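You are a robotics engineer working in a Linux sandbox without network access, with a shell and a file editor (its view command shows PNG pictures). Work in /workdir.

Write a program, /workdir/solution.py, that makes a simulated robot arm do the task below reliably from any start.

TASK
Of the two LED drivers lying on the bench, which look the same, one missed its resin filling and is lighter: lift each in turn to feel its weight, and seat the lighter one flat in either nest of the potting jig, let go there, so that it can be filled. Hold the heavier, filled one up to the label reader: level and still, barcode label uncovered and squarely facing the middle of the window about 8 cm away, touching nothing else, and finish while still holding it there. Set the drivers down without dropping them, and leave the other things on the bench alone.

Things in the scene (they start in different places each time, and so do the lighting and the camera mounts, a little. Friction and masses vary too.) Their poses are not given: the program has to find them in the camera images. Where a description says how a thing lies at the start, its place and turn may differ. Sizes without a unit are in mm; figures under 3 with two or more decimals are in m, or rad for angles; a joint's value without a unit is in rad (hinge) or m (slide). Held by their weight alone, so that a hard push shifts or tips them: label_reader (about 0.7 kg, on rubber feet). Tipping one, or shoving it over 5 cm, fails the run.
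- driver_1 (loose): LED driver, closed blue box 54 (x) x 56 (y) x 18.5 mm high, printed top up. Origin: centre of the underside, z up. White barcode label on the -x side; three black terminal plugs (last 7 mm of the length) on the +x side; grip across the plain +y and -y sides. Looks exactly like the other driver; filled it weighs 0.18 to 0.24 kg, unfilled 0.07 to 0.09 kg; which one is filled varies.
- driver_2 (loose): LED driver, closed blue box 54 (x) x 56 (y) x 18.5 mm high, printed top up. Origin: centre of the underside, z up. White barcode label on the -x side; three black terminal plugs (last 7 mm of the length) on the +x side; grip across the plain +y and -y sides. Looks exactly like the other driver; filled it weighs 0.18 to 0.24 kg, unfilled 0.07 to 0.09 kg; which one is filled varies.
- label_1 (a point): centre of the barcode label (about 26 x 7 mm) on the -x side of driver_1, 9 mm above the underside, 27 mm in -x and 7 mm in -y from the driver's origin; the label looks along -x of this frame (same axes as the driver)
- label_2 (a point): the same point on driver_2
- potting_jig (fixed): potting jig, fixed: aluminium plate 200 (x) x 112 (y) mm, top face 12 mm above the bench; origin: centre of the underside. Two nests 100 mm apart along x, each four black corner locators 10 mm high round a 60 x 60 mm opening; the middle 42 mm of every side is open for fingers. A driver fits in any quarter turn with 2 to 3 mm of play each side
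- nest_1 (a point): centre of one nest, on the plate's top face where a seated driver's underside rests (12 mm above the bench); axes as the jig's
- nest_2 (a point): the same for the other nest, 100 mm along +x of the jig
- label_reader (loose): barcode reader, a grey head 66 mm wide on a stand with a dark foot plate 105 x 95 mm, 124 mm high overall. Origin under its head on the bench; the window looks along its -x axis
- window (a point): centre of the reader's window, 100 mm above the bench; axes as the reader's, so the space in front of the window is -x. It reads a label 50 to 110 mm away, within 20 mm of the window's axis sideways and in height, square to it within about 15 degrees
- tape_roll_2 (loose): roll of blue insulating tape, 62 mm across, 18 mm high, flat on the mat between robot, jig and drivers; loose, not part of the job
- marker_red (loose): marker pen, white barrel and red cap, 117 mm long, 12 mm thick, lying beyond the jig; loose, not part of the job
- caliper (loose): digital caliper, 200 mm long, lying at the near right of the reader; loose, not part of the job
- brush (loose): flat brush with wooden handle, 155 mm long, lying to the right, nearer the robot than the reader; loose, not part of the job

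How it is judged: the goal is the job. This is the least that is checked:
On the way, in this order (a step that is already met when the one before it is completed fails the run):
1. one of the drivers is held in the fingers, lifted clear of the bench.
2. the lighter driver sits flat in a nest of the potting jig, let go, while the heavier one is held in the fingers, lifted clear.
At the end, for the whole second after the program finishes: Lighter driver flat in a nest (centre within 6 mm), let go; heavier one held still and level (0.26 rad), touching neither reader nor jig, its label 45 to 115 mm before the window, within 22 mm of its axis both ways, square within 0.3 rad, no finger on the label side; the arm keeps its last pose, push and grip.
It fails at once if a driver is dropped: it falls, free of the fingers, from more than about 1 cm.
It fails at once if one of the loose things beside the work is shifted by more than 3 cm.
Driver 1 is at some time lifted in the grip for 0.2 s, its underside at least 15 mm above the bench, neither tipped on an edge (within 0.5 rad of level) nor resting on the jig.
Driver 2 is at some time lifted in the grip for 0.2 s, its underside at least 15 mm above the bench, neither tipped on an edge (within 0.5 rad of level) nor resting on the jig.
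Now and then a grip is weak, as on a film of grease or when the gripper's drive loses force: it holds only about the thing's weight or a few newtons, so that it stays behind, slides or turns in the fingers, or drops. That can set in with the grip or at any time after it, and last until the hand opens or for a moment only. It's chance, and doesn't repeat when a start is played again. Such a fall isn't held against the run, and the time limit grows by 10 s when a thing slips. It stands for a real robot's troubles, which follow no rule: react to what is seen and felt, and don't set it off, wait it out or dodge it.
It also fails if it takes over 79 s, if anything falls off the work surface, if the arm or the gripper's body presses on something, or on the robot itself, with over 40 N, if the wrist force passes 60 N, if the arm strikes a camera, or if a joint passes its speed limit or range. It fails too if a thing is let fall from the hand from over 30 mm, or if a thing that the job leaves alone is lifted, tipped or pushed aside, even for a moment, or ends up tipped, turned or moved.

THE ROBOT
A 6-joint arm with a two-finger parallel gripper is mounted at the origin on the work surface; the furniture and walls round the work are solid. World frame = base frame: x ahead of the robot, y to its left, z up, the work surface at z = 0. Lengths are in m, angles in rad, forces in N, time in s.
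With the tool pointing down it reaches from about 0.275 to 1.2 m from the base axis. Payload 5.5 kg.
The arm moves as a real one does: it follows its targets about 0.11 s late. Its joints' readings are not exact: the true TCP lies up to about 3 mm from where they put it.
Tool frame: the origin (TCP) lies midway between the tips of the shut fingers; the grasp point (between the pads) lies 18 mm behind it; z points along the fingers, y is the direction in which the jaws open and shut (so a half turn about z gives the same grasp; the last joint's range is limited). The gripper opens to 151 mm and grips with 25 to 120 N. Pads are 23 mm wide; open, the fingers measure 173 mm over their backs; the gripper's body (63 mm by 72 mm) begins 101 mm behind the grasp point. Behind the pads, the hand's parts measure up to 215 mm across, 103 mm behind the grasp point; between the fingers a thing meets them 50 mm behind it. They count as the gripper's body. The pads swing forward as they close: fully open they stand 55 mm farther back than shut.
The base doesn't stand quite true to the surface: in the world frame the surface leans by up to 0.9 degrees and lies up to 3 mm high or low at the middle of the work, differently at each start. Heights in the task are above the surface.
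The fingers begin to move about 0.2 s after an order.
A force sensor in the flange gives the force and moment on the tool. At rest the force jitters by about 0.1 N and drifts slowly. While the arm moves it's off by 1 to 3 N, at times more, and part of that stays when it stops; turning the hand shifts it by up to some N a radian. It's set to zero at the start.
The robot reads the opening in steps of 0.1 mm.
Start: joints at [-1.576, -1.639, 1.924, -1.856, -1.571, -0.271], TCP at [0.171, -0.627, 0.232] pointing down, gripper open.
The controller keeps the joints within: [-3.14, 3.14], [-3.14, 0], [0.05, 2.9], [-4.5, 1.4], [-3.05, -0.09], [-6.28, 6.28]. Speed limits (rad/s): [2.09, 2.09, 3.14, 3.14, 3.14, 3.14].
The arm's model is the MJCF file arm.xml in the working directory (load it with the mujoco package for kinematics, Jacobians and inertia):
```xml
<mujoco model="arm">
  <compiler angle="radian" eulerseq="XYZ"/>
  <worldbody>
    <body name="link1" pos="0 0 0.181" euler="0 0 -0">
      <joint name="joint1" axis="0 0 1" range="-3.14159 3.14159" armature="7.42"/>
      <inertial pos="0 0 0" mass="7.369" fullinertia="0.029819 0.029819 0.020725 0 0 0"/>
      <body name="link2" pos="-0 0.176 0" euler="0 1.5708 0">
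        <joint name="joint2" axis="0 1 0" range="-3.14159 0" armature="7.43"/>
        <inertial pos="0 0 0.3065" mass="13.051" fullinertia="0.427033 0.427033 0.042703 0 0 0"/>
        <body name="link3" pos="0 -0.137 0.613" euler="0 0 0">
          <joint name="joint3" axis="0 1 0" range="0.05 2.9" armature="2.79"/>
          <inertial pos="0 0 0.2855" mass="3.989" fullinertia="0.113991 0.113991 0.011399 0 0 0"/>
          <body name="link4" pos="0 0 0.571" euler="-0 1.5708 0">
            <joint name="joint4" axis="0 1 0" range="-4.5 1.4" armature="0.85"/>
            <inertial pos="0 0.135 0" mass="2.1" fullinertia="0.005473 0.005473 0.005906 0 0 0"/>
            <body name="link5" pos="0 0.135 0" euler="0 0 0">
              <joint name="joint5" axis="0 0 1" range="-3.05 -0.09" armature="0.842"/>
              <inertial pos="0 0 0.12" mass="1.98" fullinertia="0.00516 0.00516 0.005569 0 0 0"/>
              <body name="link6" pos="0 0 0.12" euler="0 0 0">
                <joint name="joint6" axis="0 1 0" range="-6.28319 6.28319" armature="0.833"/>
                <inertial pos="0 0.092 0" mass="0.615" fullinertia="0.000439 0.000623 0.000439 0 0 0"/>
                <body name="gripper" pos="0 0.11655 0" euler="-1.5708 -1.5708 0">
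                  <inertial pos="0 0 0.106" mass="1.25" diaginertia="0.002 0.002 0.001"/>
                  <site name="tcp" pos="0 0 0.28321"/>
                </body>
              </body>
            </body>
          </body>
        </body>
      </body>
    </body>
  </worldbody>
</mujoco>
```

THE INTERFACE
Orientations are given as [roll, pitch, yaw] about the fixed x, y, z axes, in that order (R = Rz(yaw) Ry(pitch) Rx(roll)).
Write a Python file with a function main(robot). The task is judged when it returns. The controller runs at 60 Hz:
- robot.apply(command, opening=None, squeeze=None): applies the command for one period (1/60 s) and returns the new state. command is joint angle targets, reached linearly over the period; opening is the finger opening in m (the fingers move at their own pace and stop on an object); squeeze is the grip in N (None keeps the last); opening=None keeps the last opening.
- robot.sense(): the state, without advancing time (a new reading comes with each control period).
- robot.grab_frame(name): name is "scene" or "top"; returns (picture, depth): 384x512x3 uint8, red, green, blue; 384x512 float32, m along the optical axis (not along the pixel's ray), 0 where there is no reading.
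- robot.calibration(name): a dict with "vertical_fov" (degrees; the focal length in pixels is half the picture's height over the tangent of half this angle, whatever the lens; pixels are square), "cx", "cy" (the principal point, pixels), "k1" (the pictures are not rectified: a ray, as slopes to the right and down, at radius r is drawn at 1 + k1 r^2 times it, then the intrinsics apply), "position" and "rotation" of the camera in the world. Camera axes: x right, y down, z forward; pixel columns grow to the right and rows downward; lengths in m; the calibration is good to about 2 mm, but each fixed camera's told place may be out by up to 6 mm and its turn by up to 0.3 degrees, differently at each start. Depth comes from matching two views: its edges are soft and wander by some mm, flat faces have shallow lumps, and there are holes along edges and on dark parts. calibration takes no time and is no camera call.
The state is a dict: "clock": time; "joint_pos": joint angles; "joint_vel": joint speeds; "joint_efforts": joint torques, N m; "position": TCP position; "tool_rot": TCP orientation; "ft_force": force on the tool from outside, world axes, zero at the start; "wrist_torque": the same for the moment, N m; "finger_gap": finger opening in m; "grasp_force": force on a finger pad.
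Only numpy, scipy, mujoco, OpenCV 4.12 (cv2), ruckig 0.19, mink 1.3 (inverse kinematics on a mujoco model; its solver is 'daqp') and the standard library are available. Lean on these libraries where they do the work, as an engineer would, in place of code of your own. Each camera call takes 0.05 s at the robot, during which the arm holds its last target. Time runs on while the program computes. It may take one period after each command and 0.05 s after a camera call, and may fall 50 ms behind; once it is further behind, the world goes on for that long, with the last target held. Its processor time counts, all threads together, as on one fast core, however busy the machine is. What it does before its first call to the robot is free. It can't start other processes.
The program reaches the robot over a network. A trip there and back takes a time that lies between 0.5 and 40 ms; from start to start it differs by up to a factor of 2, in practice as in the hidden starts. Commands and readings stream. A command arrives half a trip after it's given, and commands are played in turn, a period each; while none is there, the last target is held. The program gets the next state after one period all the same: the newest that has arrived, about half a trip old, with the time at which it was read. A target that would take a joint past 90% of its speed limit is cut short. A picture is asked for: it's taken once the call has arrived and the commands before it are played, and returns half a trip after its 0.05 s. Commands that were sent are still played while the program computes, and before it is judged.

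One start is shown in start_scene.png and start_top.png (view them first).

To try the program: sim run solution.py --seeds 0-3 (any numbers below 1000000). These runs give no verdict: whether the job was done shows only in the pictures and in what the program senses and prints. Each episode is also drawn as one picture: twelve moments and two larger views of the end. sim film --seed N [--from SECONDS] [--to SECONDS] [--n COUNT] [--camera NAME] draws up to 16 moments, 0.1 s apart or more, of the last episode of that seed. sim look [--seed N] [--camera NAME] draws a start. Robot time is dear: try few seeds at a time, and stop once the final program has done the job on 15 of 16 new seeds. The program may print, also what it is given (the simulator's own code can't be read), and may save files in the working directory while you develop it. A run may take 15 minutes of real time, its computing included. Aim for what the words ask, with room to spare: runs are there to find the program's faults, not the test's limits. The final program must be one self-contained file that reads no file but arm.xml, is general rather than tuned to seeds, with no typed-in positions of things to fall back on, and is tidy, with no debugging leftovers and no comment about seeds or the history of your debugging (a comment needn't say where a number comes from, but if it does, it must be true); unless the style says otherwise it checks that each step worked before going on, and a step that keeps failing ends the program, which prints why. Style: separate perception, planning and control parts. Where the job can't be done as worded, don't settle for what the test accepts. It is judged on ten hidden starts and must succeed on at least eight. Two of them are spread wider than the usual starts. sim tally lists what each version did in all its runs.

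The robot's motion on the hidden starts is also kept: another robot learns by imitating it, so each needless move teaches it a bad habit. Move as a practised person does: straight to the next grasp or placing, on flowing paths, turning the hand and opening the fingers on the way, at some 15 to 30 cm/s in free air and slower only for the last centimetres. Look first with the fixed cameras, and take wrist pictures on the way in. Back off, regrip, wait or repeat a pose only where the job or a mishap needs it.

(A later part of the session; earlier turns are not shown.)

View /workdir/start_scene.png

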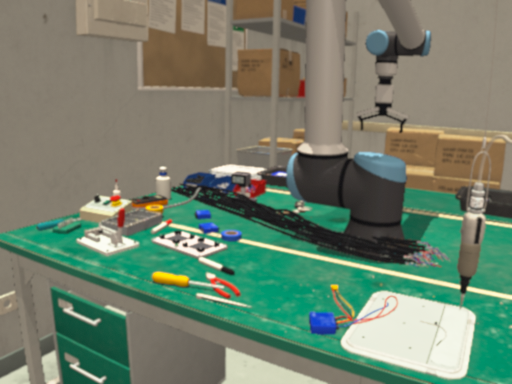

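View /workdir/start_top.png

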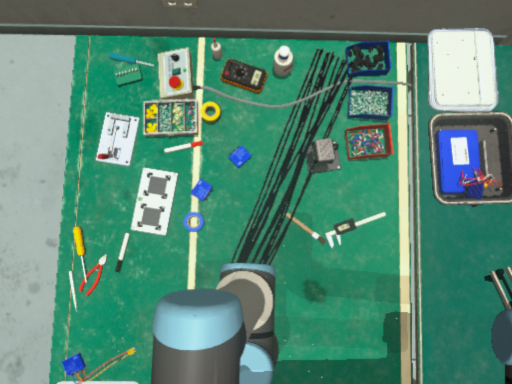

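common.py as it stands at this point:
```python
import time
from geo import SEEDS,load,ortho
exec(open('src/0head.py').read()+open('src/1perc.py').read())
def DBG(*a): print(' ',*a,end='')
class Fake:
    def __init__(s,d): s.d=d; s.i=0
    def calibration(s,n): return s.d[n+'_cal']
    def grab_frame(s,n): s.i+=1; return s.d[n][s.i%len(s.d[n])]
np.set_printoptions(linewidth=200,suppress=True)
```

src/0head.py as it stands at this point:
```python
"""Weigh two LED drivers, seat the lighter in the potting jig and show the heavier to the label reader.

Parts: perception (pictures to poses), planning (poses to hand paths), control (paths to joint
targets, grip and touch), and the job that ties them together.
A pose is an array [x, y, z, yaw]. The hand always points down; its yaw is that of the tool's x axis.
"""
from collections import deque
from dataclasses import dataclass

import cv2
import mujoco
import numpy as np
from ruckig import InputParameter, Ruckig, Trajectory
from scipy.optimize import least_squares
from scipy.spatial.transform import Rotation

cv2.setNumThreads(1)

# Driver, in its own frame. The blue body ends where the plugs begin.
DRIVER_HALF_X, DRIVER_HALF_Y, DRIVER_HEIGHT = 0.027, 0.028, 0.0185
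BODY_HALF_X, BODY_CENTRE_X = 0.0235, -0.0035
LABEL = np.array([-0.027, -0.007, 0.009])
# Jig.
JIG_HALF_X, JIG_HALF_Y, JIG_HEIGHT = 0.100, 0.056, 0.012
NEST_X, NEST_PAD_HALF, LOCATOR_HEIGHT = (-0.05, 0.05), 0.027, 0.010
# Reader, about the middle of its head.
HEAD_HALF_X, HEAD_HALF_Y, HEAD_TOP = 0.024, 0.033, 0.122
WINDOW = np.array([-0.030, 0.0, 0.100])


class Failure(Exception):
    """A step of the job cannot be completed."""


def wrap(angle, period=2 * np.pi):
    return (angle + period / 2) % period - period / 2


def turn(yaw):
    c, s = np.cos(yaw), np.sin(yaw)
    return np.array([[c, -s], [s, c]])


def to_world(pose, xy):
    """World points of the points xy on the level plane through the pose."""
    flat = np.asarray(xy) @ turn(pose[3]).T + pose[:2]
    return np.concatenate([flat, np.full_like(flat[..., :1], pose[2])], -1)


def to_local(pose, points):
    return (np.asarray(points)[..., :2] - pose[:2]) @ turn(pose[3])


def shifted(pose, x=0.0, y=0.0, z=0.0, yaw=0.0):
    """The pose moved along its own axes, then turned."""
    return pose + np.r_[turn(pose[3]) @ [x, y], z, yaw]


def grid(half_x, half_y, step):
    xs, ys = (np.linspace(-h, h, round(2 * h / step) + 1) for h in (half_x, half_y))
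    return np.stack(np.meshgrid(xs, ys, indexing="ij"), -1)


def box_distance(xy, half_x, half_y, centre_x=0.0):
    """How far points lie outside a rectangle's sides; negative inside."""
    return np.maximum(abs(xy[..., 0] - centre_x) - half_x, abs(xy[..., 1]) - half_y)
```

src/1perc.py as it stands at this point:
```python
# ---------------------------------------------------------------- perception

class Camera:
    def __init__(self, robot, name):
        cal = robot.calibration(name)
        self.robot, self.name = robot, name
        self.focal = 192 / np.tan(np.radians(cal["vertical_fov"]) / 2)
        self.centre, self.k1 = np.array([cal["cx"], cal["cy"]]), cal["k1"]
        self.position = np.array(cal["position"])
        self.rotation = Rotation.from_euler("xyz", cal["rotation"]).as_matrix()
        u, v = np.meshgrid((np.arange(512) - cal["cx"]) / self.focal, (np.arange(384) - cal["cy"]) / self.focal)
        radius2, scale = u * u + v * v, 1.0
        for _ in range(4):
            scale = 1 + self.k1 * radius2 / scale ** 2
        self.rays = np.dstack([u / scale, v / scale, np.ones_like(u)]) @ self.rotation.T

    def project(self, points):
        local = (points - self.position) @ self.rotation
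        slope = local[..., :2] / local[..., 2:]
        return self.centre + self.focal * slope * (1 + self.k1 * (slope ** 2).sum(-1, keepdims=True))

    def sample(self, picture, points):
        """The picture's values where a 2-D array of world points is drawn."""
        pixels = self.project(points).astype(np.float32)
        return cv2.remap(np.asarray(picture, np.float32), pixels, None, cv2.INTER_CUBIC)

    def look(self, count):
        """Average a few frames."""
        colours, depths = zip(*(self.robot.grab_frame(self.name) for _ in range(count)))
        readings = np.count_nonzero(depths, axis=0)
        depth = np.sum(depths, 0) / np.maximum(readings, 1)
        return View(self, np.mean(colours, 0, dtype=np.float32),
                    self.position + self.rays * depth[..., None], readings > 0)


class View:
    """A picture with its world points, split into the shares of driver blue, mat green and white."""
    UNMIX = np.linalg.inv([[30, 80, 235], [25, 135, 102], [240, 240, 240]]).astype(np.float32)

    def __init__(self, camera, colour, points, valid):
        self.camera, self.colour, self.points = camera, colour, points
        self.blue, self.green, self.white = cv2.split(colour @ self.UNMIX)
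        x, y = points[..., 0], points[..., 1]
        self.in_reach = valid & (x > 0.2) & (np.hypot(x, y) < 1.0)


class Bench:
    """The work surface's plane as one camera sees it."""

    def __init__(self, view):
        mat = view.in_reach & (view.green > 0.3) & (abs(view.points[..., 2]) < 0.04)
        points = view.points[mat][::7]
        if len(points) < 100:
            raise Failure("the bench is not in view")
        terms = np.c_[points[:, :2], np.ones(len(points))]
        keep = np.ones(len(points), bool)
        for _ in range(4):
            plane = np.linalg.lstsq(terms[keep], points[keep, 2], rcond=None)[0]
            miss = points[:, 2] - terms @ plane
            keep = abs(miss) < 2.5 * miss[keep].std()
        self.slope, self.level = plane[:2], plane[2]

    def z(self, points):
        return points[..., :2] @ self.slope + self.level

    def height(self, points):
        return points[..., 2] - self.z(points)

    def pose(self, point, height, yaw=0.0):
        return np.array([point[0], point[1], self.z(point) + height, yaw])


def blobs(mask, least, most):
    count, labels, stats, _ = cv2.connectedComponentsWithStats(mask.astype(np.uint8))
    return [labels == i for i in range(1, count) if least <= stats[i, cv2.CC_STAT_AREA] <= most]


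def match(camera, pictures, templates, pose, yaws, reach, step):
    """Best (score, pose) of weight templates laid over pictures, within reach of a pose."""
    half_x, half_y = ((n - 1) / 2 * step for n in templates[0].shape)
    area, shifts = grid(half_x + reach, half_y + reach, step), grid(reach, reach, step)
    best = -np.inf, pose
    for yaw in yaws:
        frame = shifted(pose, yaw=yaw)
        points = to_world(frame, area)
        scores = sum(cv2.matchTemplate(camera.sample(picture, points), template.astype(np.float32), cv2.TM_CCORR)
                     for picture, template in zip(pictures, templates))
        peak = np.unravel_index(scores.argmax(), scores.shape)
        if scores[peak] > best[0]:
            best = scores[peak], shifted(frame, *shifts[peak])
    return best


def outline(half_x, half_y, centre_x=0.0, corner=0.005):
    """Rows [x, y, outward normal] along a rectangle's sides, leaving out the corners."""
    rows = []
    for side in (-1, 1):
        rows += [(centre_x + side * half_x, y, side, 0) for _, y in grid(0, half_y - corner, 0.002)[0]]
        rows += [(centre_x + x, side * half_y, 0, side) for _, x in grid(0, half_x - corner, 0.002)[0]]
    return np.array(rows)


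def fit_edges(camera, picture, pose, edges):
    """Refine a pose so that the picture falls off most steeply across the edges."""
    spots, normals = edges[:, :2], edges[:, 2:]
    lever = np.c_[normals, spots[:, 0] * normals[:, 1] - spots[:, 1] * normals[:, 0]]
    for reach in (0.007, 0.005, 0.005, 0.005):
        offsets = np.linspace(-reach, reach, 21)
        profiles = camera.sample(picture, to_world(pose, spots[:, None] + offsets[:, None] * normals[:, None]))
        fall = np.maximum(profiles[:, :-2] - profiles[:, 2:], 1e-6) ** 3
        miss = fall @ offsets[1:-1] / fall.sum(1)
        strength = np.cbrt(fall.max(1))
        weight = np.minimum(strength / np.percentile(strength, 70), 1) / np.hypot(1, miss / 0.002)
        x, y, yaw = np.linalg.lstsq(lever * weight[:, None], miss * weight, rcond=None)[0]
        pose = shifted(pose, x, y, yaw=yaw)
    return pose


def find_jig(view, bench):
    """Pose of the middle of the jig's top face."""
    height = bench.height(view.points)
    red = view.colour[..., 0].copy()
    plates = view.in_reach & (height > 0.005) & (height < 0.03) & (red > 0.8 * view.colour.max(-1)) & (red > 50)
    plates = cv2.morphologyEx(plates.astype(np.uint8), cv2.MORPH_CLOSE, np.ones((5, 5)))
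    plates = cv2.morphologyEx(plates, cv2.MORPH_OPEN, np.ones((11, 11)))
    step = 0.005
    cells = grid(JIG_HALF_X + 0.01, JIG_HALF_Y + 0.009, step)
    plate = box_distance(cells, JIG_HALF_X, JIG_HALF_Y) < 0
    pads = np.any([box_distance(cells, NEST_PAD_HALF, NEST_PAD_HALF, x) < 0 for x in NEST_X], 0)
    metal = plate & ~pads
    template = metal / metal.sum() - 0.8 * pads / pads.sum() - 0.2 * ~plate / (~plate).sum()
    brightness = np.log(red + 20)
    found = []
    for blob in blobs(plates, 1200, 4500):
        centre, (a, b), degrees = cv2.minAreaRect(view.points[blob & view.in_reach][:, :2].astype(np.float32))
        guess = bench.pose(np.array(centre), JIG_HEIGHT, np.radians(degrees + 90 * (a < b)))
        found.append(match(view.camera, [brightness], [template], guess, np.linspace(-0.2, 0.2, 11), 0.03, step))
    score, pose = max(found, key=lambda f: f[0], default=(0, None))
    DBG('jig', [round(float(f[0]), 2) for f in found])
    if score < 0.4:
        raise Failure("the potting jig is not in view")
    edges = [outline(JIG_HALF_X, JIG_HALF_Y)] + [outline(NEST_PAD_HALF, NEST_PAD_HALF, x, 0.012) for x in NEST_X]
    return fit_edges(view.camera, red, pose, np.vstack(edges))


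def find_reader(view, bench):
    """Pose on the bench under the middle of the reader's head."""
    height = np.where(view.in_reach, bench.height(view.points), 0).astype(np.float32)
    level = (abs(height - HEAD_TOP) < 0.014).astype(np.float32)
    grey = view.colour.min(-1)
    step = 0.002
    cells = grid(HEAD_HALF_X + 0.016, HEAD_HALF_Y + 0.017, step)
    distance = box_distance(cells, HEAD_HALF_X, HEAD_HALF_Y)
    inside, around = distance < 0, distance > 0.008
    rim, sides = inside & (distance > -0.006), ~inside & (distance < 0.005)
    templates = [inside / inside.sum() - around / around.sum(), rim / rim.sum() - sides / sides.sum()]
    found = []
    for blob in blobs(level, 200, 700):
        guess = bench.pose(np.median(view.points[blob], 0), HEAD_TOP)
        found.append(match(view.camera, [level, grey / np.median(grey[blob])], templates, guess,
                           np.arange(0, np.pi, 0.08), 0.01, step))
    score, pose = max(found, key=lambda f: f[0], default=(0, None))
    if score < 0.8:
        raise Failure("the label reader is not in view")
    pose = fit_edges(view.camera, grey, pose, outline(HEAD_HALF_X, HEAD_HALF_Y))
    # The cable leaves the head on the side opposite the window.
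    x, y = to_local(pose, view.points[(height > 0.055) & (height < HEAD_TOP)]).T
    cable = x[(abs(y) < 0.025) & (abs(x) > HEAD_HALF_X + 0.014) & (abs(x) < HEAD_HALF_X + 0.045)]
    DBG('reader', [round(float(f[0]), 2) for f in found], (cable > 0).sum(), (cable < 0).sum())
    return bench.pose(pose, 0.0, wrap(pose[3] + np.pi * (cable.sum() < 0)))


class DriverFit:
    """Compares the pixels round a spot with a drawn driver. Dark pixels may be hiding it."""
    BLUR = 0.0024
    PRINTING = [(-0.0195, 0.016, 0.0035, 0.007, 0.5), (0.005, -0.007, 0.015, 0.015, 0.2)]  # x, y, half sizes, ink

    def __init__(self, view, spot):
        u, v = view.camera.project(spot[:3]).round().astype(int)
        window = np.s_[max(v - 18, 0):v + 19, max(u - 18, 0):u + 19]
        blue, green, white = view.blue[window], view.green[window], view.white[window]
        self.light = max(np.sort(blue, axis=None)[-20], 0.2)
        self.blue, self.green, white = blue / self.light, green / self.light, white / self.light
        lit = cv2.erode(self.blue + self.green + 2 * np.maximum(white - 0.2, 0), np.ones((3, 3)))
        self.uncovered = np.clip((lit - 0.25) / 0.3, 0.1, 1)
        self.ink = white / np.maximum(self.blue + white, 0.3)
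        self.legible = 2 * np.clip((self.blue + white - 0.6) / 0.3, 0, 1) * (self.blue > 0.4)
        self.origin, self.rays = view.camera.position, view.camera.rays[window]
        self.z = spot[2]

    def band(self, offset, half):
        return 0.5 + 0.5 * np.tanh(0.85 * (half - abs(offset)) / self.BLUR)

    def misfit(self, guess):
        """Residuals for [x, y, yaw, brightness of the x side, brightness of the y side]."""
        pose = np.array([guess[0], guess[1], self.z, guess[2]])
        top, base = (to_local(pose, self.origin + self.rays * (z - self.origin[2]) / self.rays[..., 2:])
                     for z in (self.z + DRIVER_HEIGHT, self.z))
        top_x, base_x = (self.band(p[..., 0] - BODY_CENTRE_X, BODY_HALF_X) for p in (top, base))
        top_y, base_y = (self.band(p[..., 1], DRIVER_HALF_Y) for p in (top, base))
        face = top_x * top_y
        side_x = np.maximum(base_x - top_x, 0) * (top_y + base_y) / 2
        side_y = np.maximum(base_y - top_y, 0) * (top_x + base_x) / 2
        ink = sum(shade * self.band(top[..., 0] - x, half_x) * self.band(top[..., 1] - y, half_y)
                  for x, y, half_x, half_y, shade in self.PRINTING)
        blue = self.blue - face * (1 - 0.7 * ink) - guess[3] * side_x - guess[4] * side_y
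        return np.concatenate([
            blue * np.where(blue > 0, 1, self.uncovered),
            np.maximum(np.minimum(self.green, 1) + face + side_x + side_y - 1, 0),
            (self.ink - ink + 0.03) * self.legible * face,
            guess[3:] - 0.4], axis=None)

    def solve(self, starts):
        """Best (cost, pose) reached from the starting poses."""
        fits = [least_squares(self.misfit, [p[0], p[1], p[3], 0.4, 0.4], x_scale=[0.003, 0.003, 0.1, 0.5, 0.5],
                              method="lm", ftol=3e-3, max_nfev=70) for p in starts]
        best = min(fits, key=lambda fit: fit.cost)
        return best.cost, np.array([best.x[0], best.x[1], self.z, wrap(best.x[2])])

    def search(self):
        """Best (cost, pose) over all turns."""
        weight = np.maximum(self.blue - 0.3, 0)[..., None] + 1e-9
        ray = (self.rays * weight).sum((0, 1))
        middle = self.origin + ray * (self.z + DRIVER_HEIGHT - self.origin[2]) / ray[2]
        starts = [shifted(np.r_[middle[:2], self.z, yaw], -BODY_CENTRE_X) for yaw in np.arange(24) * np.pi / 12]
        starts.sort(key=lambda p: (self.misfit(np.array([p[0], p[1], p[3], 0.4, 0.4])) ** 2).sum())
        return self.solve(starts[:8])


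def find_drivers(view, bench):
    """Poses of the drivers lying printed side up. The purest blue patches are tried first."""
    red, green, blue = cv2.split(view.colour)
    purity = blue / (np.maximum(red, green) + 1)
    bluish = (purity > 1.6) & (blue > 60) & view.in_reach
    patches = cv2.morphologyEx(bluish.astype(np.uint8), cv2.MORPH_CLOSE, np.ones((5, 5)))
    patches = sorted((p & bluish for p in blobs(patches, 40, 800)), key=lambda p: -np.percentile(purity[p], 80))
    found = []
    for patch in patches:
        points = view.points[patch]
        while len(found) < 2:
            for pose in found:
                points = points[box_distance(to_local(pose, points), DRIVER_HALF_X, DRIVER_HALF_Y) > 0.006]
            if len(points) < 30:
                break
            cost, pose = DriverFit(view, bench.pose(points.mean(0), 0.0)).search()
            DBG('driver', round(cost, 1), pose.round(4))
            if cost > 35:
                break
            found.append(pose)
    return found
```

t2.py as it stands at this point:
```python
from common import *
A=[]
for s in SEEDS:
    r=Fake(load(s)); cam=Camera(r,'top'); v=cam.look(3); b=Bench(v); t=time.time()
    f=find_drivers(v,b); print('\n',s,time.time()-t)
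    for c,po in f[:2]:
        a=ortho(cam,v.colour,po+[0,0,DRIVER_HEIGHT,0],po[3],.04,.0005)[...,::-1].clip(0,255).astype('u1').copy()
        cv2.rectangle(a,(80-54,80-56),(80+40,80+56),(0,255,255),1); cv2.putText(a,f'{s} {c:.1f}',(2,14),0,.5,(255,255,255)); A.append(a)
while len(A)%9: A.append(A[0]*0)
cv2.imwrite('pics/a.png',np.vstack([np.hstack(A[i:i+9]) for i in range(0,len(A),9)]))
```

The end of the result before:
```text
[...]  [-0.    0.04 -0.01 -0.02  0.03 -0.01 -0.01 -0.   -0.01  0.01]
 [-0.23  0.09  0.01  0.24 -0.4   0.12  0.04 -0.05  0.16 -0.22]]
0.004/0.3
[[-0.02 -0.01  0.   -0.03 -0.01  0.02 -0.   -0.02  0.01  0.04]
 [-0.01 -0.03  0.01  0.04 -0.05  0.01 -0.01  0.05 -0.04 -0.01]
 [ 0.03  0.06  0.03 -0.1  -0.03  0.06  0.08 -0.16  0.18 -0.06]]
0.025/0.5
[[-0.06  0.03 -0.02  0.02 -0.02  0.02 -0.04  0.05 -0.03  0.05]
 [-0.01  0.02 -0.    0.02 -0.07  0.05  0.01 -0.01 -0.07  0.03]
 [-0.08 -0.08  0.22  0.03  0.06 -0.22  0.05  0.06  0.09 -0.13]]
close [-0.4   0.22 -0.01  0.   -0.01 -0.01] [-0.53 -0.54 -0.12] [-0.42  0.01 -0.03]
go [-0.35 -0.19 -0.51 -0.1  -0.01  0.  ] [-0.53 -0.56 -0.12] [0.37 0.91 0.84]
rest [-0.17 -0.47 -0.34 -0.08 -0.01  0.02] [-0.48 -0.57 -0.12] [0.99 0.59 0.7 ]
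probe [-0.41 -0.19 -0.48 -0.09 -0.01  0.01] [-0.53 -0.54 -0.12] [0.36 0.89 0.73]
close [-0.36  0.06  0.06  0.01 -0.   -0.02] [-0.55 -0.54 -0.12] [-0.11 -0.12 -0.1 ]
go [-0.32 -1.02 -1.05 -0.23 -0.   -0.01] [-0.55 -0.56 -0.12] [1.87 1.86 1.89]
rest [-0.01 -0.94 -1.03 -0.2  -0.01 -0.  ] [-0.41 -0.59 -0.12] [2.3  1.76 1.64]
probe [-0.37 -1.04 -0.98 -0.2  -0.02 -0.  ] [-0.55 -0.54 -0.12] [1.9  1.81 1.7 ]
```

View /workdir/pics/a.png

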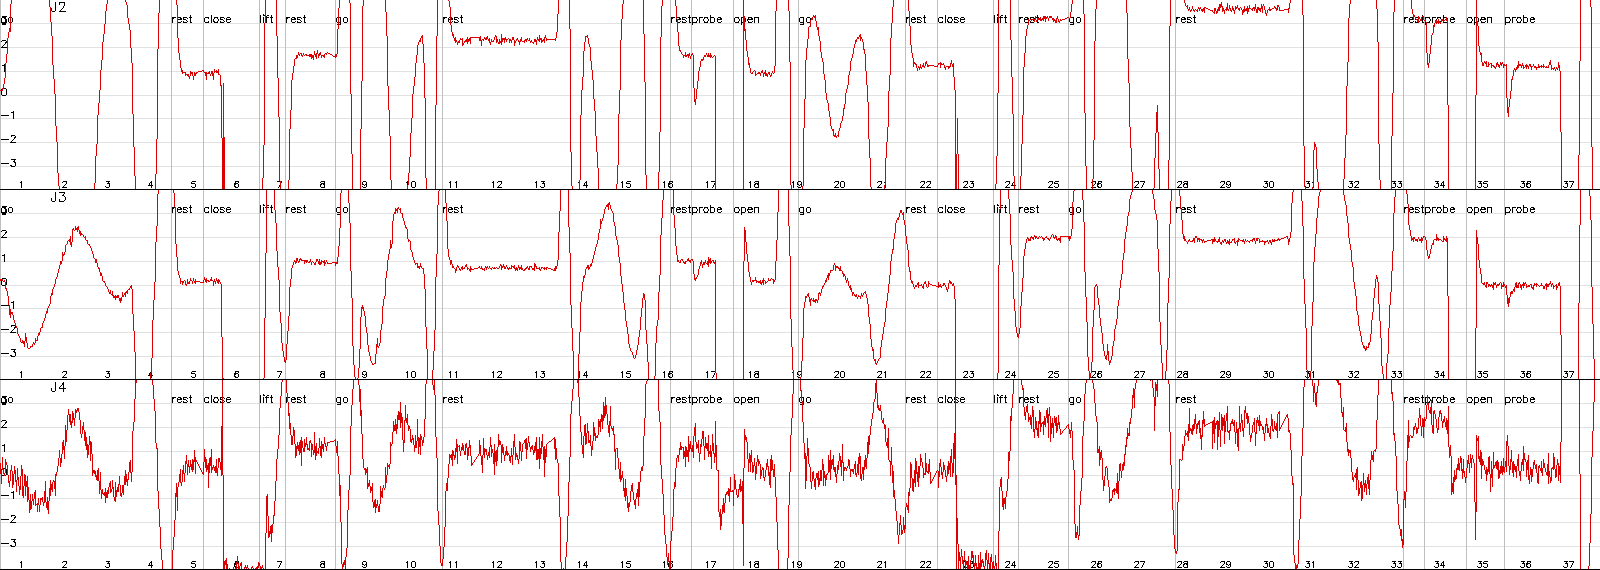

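```bash
cd /workdir; cat > src/2held.py <<'E'
class Sketch:
    """Boxes [low corner, high corner] at a pose, drawn as a camera would see them."""
    FINE, REACH = 3, 7

    def __init__(self, camera, pose, boxes, pitch=0.0):
        boxes = np.array(boxes)
        axes = Rotation.from_euler("yz", [pitch, pose[3]]).as_matrix()
        pixels = camera.project(np.array(list(product(*boxes[0].T))) @ axes.T + pose[:3])
        self.corner, far = pixels.min(0).astype(int) - 4, pixels.max(0).astype(int) + 6
        self.size, self.blur = far - self.corner, camera.blur
        rays = camera.rays[self.corner[1]:far[1], self.corner[0]:far[0]] @ axes
        rays = cv2.resize(rays.astype(np.float32), None, fx=self.FINE, fy=self.FINE).transpose(2, 0, 1).copy()
        origin = (camera.position - pose[:3]) @ axes
        depth = np.full(rays.shape[1:], 9.0)
        self.box, self.face = np.full(depth.shape, -1), np.full(depth.shape, -1)
        for index, box in enumerate(boxes):
            crossings = (box - origin)[..., None, None] / rays
            entries = crossings.min(0)
            entry = entries.max(0)
            hit = (entry < crossings.max(0).min(0)) & (entry < depth)
            depth[hit], self.box[hit], self.face[hit] = entry[hit], index, entries[:, hit].argmax(0)
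        self.hits = origin + (rays * depth).transpose(1, 2, 0)

    def layer(self, mask):
        soft = cv2.GaussianBlur(mask.astype(np.float32), None, self.blur * self.FINE)
        return cv2.resize(soft, self.size, interpolation=cv2.INTER_AREA)

    def cut(self, picture, shift=(0, 0), margin=0):
        move = np.c_[np.eye(2), self.corner + shift - margin]
        return cv2.warpAffine(picture, move, self.size + 2 * margin, flags=cv2.INTER_CUBIC | cv2.WARP_INVERSE_MAP)

    def align(self, picture, masks, shades, hidden=None, visible=None, backdrop=None):
        """Slide the shaded masks over the picture; returns (pixel shift, its information matrix, misfit).

        The first mask is the top face, whose shade may vary with shadows. `hidden` marks parts of the
        sketch to ignore; `visible` marks usable pixels; up to `backdrop` may show beside the boxes.
        """
        layers, usual = np.dstack([self.layer(m) for m in masks]), np.array(shades, float)
        beside = self.layer(self.box < 0)
        shown = 1.0 if hidden is None else np.clip(1 - 2 * self.layer(hidden), 0, 1)
        pictures = (picture, np.ones_like(picture) if visible is None else visible,
                    np.zeros_like(picture) if backdrop is None else backdrop)

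        def excess(seen, behind, drawn):
            return seen - drawn - np.clip(seen - drawn, 0, behind * beside)

        seen, usable, behind = (sliding_window_view(self.cut(p, margin=self.REACH), beside.shape) for p in pictures)
        shifts = grid(self.REACH, self.REACH, 1)[..., ::-1]
        costs = (excess(seen, behind, layers @ usual) ** 2 * usable * shown).sum((2, 3)) + 0.02 * (shifts ** 2).sum(-1)
        shift, shades = shifts.reshape(-1, 2)[costs.argmin()], usual
        top, count = layers[..., 0].copy(), len(usual)
        stiffness = np.diag([0.5] * count + [0.01] * 2)
        for _ in range(8):
            seen, usable, behind = (self.cut(p, shift) for p in pictures)
            weight = np.clip(usable, 0, 1) * shown
            inner = weight * np.clip((top - 0.6) / 0.2, 0, 1)
            lit, plain = (cv2.GaussianBlur(p * inner, None, 1.5) + 0.005 for p in (seen, top * shades[0]))
            layers[..., 0] = top * np.clip(lit / plain, 0.5, 1.6)
            drawn = layers @ shades
            miss = excess(seen, behind, drawn)
            down, right = np.gradient(drawn)
            slopes = np.dstack([layers, -right, -down]).reshape(-1, count + 2)
            weighted = slopes.T * (weight / (1 + (miss / 0.15) ** 2)).ravel()
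            spread = np.linalg.inv(weighted @ slopes + stiffness)
            step = spread @ (weighted @ miss.ravel() + stiffness @ np.r_[usual - shades, 0, 0])
            shades, shift = shades + step[:count], shift + np.clip(step[count:], -1, 1)
        misfit = (weight * miss ** 2).sum() / ((weight * (layers @ usual) ** 2).sum() + 1e-3)
        self.dbg = seen, drawn, weight, shades  # DBG
        return shift, np.linalg.inv(0.2 ** 2 * spread[count:, count:] + 0.15 ** 2 * np.eye(2)), misfit


def register(view, jig):
    """Correct a camera's told place so that it sees the jig at the given pose."""
    boxes = [[(-JIG_HALF_X, -JIG_HALF_Y, -JIG_HEIGHT), (JIG_HALF_X, JIG_HALF_Y, 0)]]
    for nest, sx, sy, (x, y) in product(NEST_X, (-1, 1), (-1, 1), [(0.021, 0.030), (0.030, 0.021)]):
        boxes.append([(nest + sx * x, sy * y, 0), (nest + sx * 0.036, sy * 0.036, LOCATOR_HEIGHT)])
    camera = view.camera
    for _ in range(2):
        sketch = Sketch(camera, jig, boxes)
        side_x, side_y, top = ((sketch.box == 0) & (sketch.face == axis) for axis in range(3))
        pads = top & np.any([box_distance(sketch.hits, NEST_PAD_HALF, NEST_PAD_HALF, x) < 0 for x in NEST_X], 0)
        shift, _, misfit = sketch.align(view.colour[..., 0] / 255,
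                                        [top & ~pads, side_x, side_y, pads, sketch.box > 0, sketch.box < 0],
                                        [0.85, 0.5, 0.5, 0.35, 0.13, 0.15])
        camera.position -= np.linalg.pinv(camera.pixel_slopes(jig[:3])) @ shift
        if abs(shift).max() < Sketch.REACH - 1:
            break
    DBG('register', shift.round(2), round(misfit, 4), sketch.dbg[3].round(2))
    return sketch  # DBG


def sight_driver(view, pose, pitch=0.0, fingers_at=None, **clutter):
    """Align a drawn driver with the blue in the picture, ignoring what the fingers may hide."""
    plug_face = BODY_CENTRE_X + BODY_HALF_X
    boxes = [[(-DRIVER_HALF_X, -DRIVER_HALF_Y, 0), (plug_face, DRIVER_HALF_Y, DRIVER_HEIGHT)]]
    boxes += [[(plug_face, y - PL[0], PL[1]), (PL[3], y + PL[0], PL[2])] for y in (-0.016, 0, 0.016)]
    if fingers_at is not None:
        boxes += [[(fingers_at - 0.017, side * DRIVER_HALF_Y, 0.003), (fingers_at + 0.017, side * 0.037, 0.08)]
                  for side in (-1, 1)]
    sketch = Sketch(view.camera, pose, boxes, pitch)
    side_x, side_y, top = ((sketch.box == 0) & (sketch.face == axis) for axis in range(3))
    label = (abs(sketch.hits - LABEL) < [0.001, 0.013, 0.0035]).all(-1)
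    ink = sum(shade * (box_distance(sketch.hits - [x, y, 0], half_x, half_y) < 0)
              for x, y, half_x, half_y, shade in DriverFit.PRINTING)
    SK.append(sketch)  # DBG
    return sketch.align(view.blue, [top * (1 - 0.7 * ink), side_x & ~label, side_y], [0.8, 0.5, 0.5],
                        hidden=sketch.box > 3, **clutter)


E
python - <<'E'
s=open('src/0head.py').read().replace("dataclass\n","dataclass\nfrom itertools import product\n").replace("from ruckig","from numpy.lib.stride_tricks import sliding_window_view\nfrom ruckig")
open('src/0head.py','w').write(s)
s=open('src/1perc.py').read().replace("self.robot, self.name = robot, name","self.robot, self.name, self.blur = robot, name, self.BLUR[name]").replace("class Camera:\n",'class Camera:\n    BLUR = {"top": 0.65, "scene": 0.9}  # pixels\n\n')
s=s.replace("    def sample(",'''    def pixel_slopes(self, point):
        """How a point's pixel moves with the point (2 x 3)."""
        return (self.project(point + 1e-3 * np.eye(3)) - self.project(point)).T / 1e-3

    def sample(''')
open('src/1perc.py','w').write(s)
s=open('common.py').read().replace("open('src/1perc.py').read()","open('src/1perc.py').read()+open('src/2held.py').read()")+"SK=[];PL=[.006,.003,.014,.026]\n"
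s+='''
def tile(sk,sc=5,size=(190,150)):
    o=[]
    for a in (sk.dbg[0],sk.dbg[1],.5+2*(sk.dbg[0]-sk.dbg[1])*sk.dbg[2]):
        a=cv2.resize((a*255).clip(0,255).astype('u1'),None,fx=sc,fy=sc,interpolation=0)[:size[1],:size[0]]; t=np.zeros(size[::-1],'u1'); t[:a.shape[0],:a.shape[1]]=a; o.append(t)
    return np.vstack(o)
'''
open('common.py','w').write(s)
E
cat > t3.py <<'E'
from common import *
import common
C=[];JT=[]
for s in SEEDS:
    r=Fake(load(s)); cam=Camera(r,'top'); v=cam.look(3); b=Bench(v); common.DBG=lambda *a:0
    j=find_jig(v,b); ds=find_drivers(v,b); v2=Camera(r,'scene').look(1); common.DBG=DBG
    t=time.time(); sk=register(v2,j); print(s,round(time.time()-t,3),end=' '); JT.append(tile(sk,4,(380,150)))
    for d in ds:
        sh,I,m=sight_driver(v2,d); print(sh.round(2),round(m,3),end=' '); C.append((v2,d,j))
    print()
cv2.imwrite('pics/a.png',np.vstack([np.hstack([JT[i] for i in(0,3,7,12)]),np.hstack([tile(k) for k in SK[:8]]),np.hstack([tile(k) for k in SK[14:22]])]))
for bl in(.6,.75,.9,1.05,1.2):
    o=[]
    for v2,d,j in C: v2.camera.blur=bl; o.append(sight_driver(v2,d)[2])
    print(bl,np.median(o))
for v2,d,j in C: v2.camera.blur=.9
P=[c for c in C if np.cos(c[1][3]-2.2)>.4]
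R=[]
for p in product((.005,.0065,.008),(.001,.003,.005),(.012,.014,.016),(.023,.026)):
    PL[:]=p; R.append((np.mean(np.log([sight_driver(v2,d)[2] for v2,d,j in P])),p))
print(len(P),sorted(R)[:5])
E
python t3.py
```

View /workdir/pics/a.png

```text
  register [4.11 2.49] 0.1666 [0.74 0.57 0.68 0.44 0.28 0.22]0 0.036 [0.21 0.39] 0.018 [0.56 0.36] 0.035 
  register [-0.74  0.98] 0.1082 [0.7  0.43 0.57 0.45 0.24 0.16]1 0.027 [-0.08  0.32] 0.753 [0.14 0.04] 0.41 
  register [1.26 5.69] 0.2657 [0.66 0.58 0.77 0.36 0.2  0.14]2 0.029 [-0.28  0.28] 0.28 [-0.35  0.15] 0.148 
  register [-1.71 -0.92] 0.1277 [0.72 0.48 0.71 0.46 0.34 0.25]4 0.026 [-0.3  -0.24] 0.088 [-0.32 -0.02] 0.012 
  register [-2.73 -0.48] 0.224 [0.73 0.47 0.66 0.44 0.26 0.2 ]6 0.028 [0.04 0.09] 0.019 [-0.01  0.03] 0.056 
  register [1.58 2.56] 0.2188 [0.78 0.5  0.43 0.43 0.26 0.21]7 0.027 [0.06 0.21] 0.11 [-0.11 -0.07] 0.047 
  register [3.13 0.34] 0.1271 [0.72 0.55 0.62 0.44 0.23 0.19]9 0.018 [0.09 0.07] 0.309 [-0.24  0.14] 0.689 
  register [-1.8   0.51] 0.0478 [0.5  0.51 0.79 0.32 0.15 0.13]11 0.024 [-0.57  0.13] 0.005 [-0.26  0.17] 0.008 
  register [-0.98  1.03] 0.0934 [0.65 0.55 0.51 0.36 0.23 0.2 ]14 0.025 [0.16 0.11] 0.008 [-0.63  0.45] 0.163 
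  register [-2.48  2.66] 0.311 [0.77 0.47 0.56 0.43 0.23 0.16]16 0.03 [-0.02  0.39] 0.095 [0.3  0.33] 0.235 
  register [-3.5  -0.05] 0.2327 [0.73 0.56 0.66 0.41 0.24 0.17]17 0.026 [-0.5   0.19] 0.339 [-0.65  0.  ] 0.063 
  register [2.7  1.23] 0.2218 [0.71 0.66 0.52 0.47 0.29 0.23]18 0.028 [-0.07 -0.46] 0.009 [ 0.52 -0.57] 0.063 
  register [-0.31  0.2 ] 0.2244 [0.66 0.54 0.57 0.31 0.19 0.16]20 0.028 [0.25 0.18] 0.095 [0.8  0.03] 0.311 
  register [2.33 0.27] 0.1423 [0.78 0.37 0.47 0.46 0.24 0.19]21 0.028 [ 0.15 -0.05] 0.019 [-1.14  0.31] 0.349 
  register [1.67 0.96] 0.1553 [0.61 0.63 0.93 0.39 0.24 0.2 ]23 0.029 [-0.6  -0.13] 0.056 [-0.79 -0.08] 0.023 
  register [-1.07 -0.18] 0.1649 [0.77 0.62 0.67 0.47 0.26 0.16]24 0.027 [-0.02 -0.13] 0.496 [ 0.36 -0.64] 0.178 
  register [ 2.11 -0.76] 0.0904 [0.7  0.4  0.6  0.37 0.2  0.17]25 0.025 [0.71 0.17] 0.013 [0.56 0.24] 0.014 
0.6 0.08852967133834072
0.75 0.07910211901376299
0.9 0.07562924155055711
1.05 0.0773342864008975
1.2 0.0820161503662965
11 [(np.float64(-2.1606439333536516), (0.008, 0.001, 0.014, 0.026)), (np.float64(-2.155529541199122), (0.008, 0.001, 0.014, 0.023)), (np.float64(-2.1494681652804197), (0.008, 0.001, 0.012, 0.026)), (np.float64(-2.146484689385252), (0.008, 0.001, 0.012, 0.023)), (np.float64(-2.1306372712292507), (0.0065, 0.001, 0.014, 0.026))]
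```

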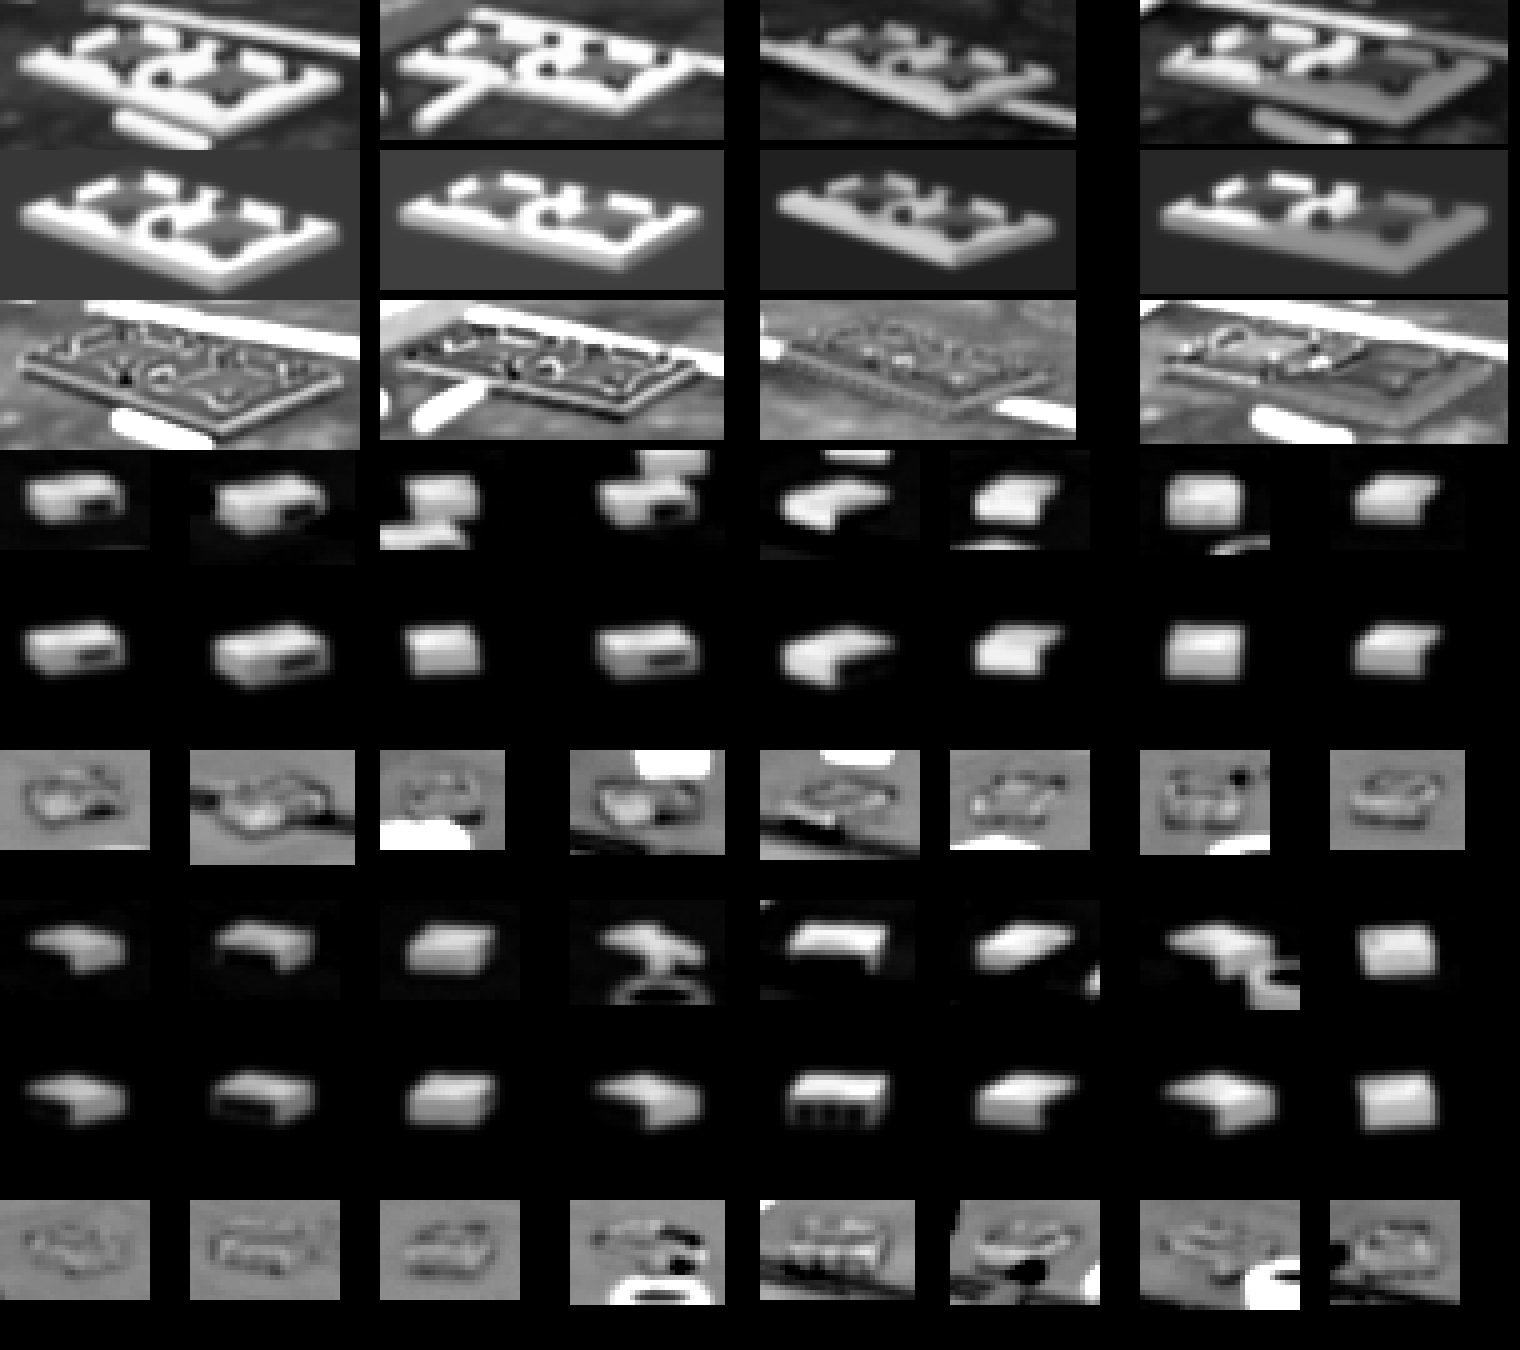

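```bash
cd /workdir; python - <<'E'
s=open('src/2held.py').read()
s=s.replace("""    boxes = [[(-DRIVER_HALF_X, -DRIVER_HALF_Y, 0), (plug_face, DRIVER_HALF_Y, DRIVER_HEIGHT)]]
    boxes += [[(plug_face, y - PL[0], PL[1]), (PL[3], y + PL[0], PL[2])] for y in (-0.016, 0, 0.016)]
""","""    boxes = [[(-DRIVER_HALF_X, -DRIVER_HALF_Y, 0), (plug_face, DRIVER_HALF_Y, DRIVER_HEIGHT)],
             [(plug_face, -0.024, 0.001), (0.025, 0.024, 0.014)]]
""").replace("sketch.box > 3","sketch.box > 1").replace("[0.001, 0.013, 0.0035]","[0.001, 0.014, 0.0045]").replace("sketch.align(view.blue, [top * (1 - 0.7 * ink), side_x & ~label, side_y], [0.8, 0.5, 0.5],\n                        ","sketch.align(np.maximum(view.blue, 0), [top * (1 - 0.7 * ink), side_x & ~label, side_y],\n                        [0.8, 0.5, 0.5], ")
s+='''def offset_from(sightings, point, height_spread):
    """Most likely offset of a driver from an expected point, given (camera, pixel shift, information)."""
    information, pull = np.diag(1 / np.square([0.005, 0.005, height_spread])), np.zeros(3)
    for camera, shift, certainty in sightings:
        slopes = camera.pixel_slopes(point)
        information = information + slopes.T @ certainty @ slopes
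        pull += slopes.T @ certainty @ shift
    DBG('sigma', (1e3*np.sqrt(np.diag(np.linalg.inv(information)))).round(1))
    return np.linalg.solve(information, pull)


def not_under_arm(view, pose):
    """Pixels of the top view in which nothing stands above a driver at the pose."""
    above = (view.points[..., 2] > pose[2] + DRIVER_HEIGHT + 0.04).astype(np.float32)
    above = cv2.morphologyEx(above, cv2.MORPH_OPEN, np.ones((3, 3)))
    return 1 - cv2.dilate(above, np.ones((3, 3)))


'''
open('src/2held.py','w').write(s)
E
cat > t4.py <<'E'
from common import *
import pickle
log,pics,marks=pickle.load(open('exp1.pkl','rb'))
r=Fake(pics['start']); top=Camera(r,'top'); sc=Camera(r,'scene'); v=top.look(1); b=Bench(v); j=find_jig(v,b); ds=find_drivers(v,b); v2=sc.look(1); register(v2,j)
back=cv2.dilate(np.maximum(v2.blue,0),np.ones((3,3))); T=[];S=[]
for k in list(pics)[1:]:
    r.d=pics[k]; st=pics[k]['state']; d=ds[int(k[-1])]; g=pics['pre'+k[-1]]['state']
    p=d+np.r_[st['position']-g['position'],st['tool_rot'][2]-g['tool_rot'][2]]
    a=top.look(1); c=sc.look(1); t=time.time()
    s1=sight_driver(a,p,0,0,visible=not_under_arm(a,p)); T.append(tile(SK[-1])); s2=sight_driver(c,p,0,0,backdrop=back); S.append(tile(SK[-1]))
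    print('\n',k,s1[0].round(2),round(s1[2],3),s2[0].round(2),round(s2[2],3),round(time.time()-t,3),SK[-2].dbg[3].round(2),SK[-1].dbg[3].round(2))
    A=(top,*s1[:2]);B=(sc,*s2[:2])
    for z in([A],[B],[A,B]): print((offset_from(z,p[:3],.0012)*1e3).round(1),end='')
    print('\n   ',np.round([sight_driver(c,p,x,0,backdrop=back)[2] for x in(-.6,-.3,-.15,0,.15,.3,.6)],3))
cv2.imwrite('pics/a.png',np.vstack([np.hstack(T),np.hstack(S)]))
E
python t4.py
```

View /workdir/pics/a.png

```text
  jig [0.18, 0.7]  driver 1.3 [ 0.558  -0.0051  0.0066 -0.6139]  driver 4.4 [ 0.5435  0.1873  0.0082 -0.4216]  register [4.09 2.54] 0.1683 [0.74 0.57 0.69 0.44 0.28 0.22]
 pre0 [0. 0.] 2.31 [0.22 0.93] 0.019 0.009 [0.8 0.5 0.5] [0.59 0.52 0.59]
  sigma [4.  3.9 1.2][0. 0. 0.]  sigma [2.2 3.  1. ][-4.1  4.6 -1.2]  sigma [2.  2.6 0.9][-3.2  3.5 -1.5]
    [0.05  0.027 0.05  0.019 0.042 0.269 0.009]

 lift0 [0. 0.] 0.747 [-0.25  1.01] 0.012 0.009 [0.8 0.5 0.5] [0.57 0.63 0.61]
  sigma [3.9 3.9 1.2][0. 0. 0.]  sigma [2.3 3.  0.9][-2.9  5.8 -1.4]  sigma [2.  2.7 0.9][-2.   4.4 -1.7]
    [0.052 0.044 0.052 0.012 0.065 0.815 0.084]

 nest0 [ 0.12 -0.4 ] 0.011 [-0.7   0.38] 0.022 0.009 [0.82 0.49 0.5 ] [0.74 0.55 0.75]
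  sigma [0.8 1.5 1.2][ 1.2 -0.3  0. ]  sigma [2.  2.5 1. ][ 0.5  2.6 -0.3]  sigma [0.6 0.9 0.6][ 1.6  0.8 -0.9]
    [0.062 0.039 0.029 0.022 0.03  0.118 0.424]

 nestq0 [ 0.59 -0.7 ] 0.008 [-0.2  -0.12] 0.018 0.009 [0.78 0.33 0.5 ] [0.7  0.63 0.67]
  sigma [1.1 1.2 1.2][ 2.1 -1.7 -0. ]  sigma [2.1 2.7 1. ][ 0.8 -0.2  0.1]  sigma [0.9 1.  0.7][ 2.  -1.6 -0.3]
    [0.306 0.068 0.014 0.018 0.024 0.044 0.087]

 pre1 [0. 0.] 19.192 [0.27 1.02] 0.033 0.009 [0.8 0.5 0.5] [0.68 0.4  0.64]
  sigma [4.  3.9 1.2][0. 0. 0.]  sigma [2.2 2.6 1. ][-4.4  4.3 -1.1]  sigma [2.  2.4 0.9][-3.6  3.4 -1.4]
    [0.054 0.03  0.057 0.033 0.033 0.226 0.027]

 lift1 [-0.05  0.03] 28.611 [-0.11  0.96] 0.018 0.009 [0.8 0.5 0.5] [0.64 0.56 0.63]
  sigma [3.9 3.9 1.2][-0.   0.1  0. ]  sigma [2.3 2.7 1. ][-3.2  4.6 -1.1]  sigma [2.  2.4 0.9][-2.4  3.6 -1.4]
    [0.079 0.05  0.031 0.018 0.032 0.842 0.091]

 nest1 [-0.95 -0.51] 0.277 [-0.44  0.38] 0.017 0.009 [0.76 0.49 0.51] [0.76 0.56 0.75]
  sigma [1.1 2.3 1.2][1.4 2.3 0. ]  sigma [1.8 2.5 1. ][-0.   2.2 -0.3]  sigma [0.8 1.3 0.6][ 0.7  1.5 -0.6]
    [0.062 0.027 0.019 0.017 0.028 0.107 0.399]

 nestq1 [ 0.96 -1.05] 0.009 [-0.02 -0.69] 0.015 0.009 [0.73 0.32 0.45] [0.69 0.72 0.73]
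  sigma [0.9 1.1 1.2][ 3.1 -2.7 -0. ]  sigma [1.9 2.6 1. ][ 1.9 -2.8  0.5]  sigma [0.7 0.9 0.6][ 2.7 -3.3  0.3]
    [0.316 0.051 0.013 0.015 0.023 0.047 0.092]
```

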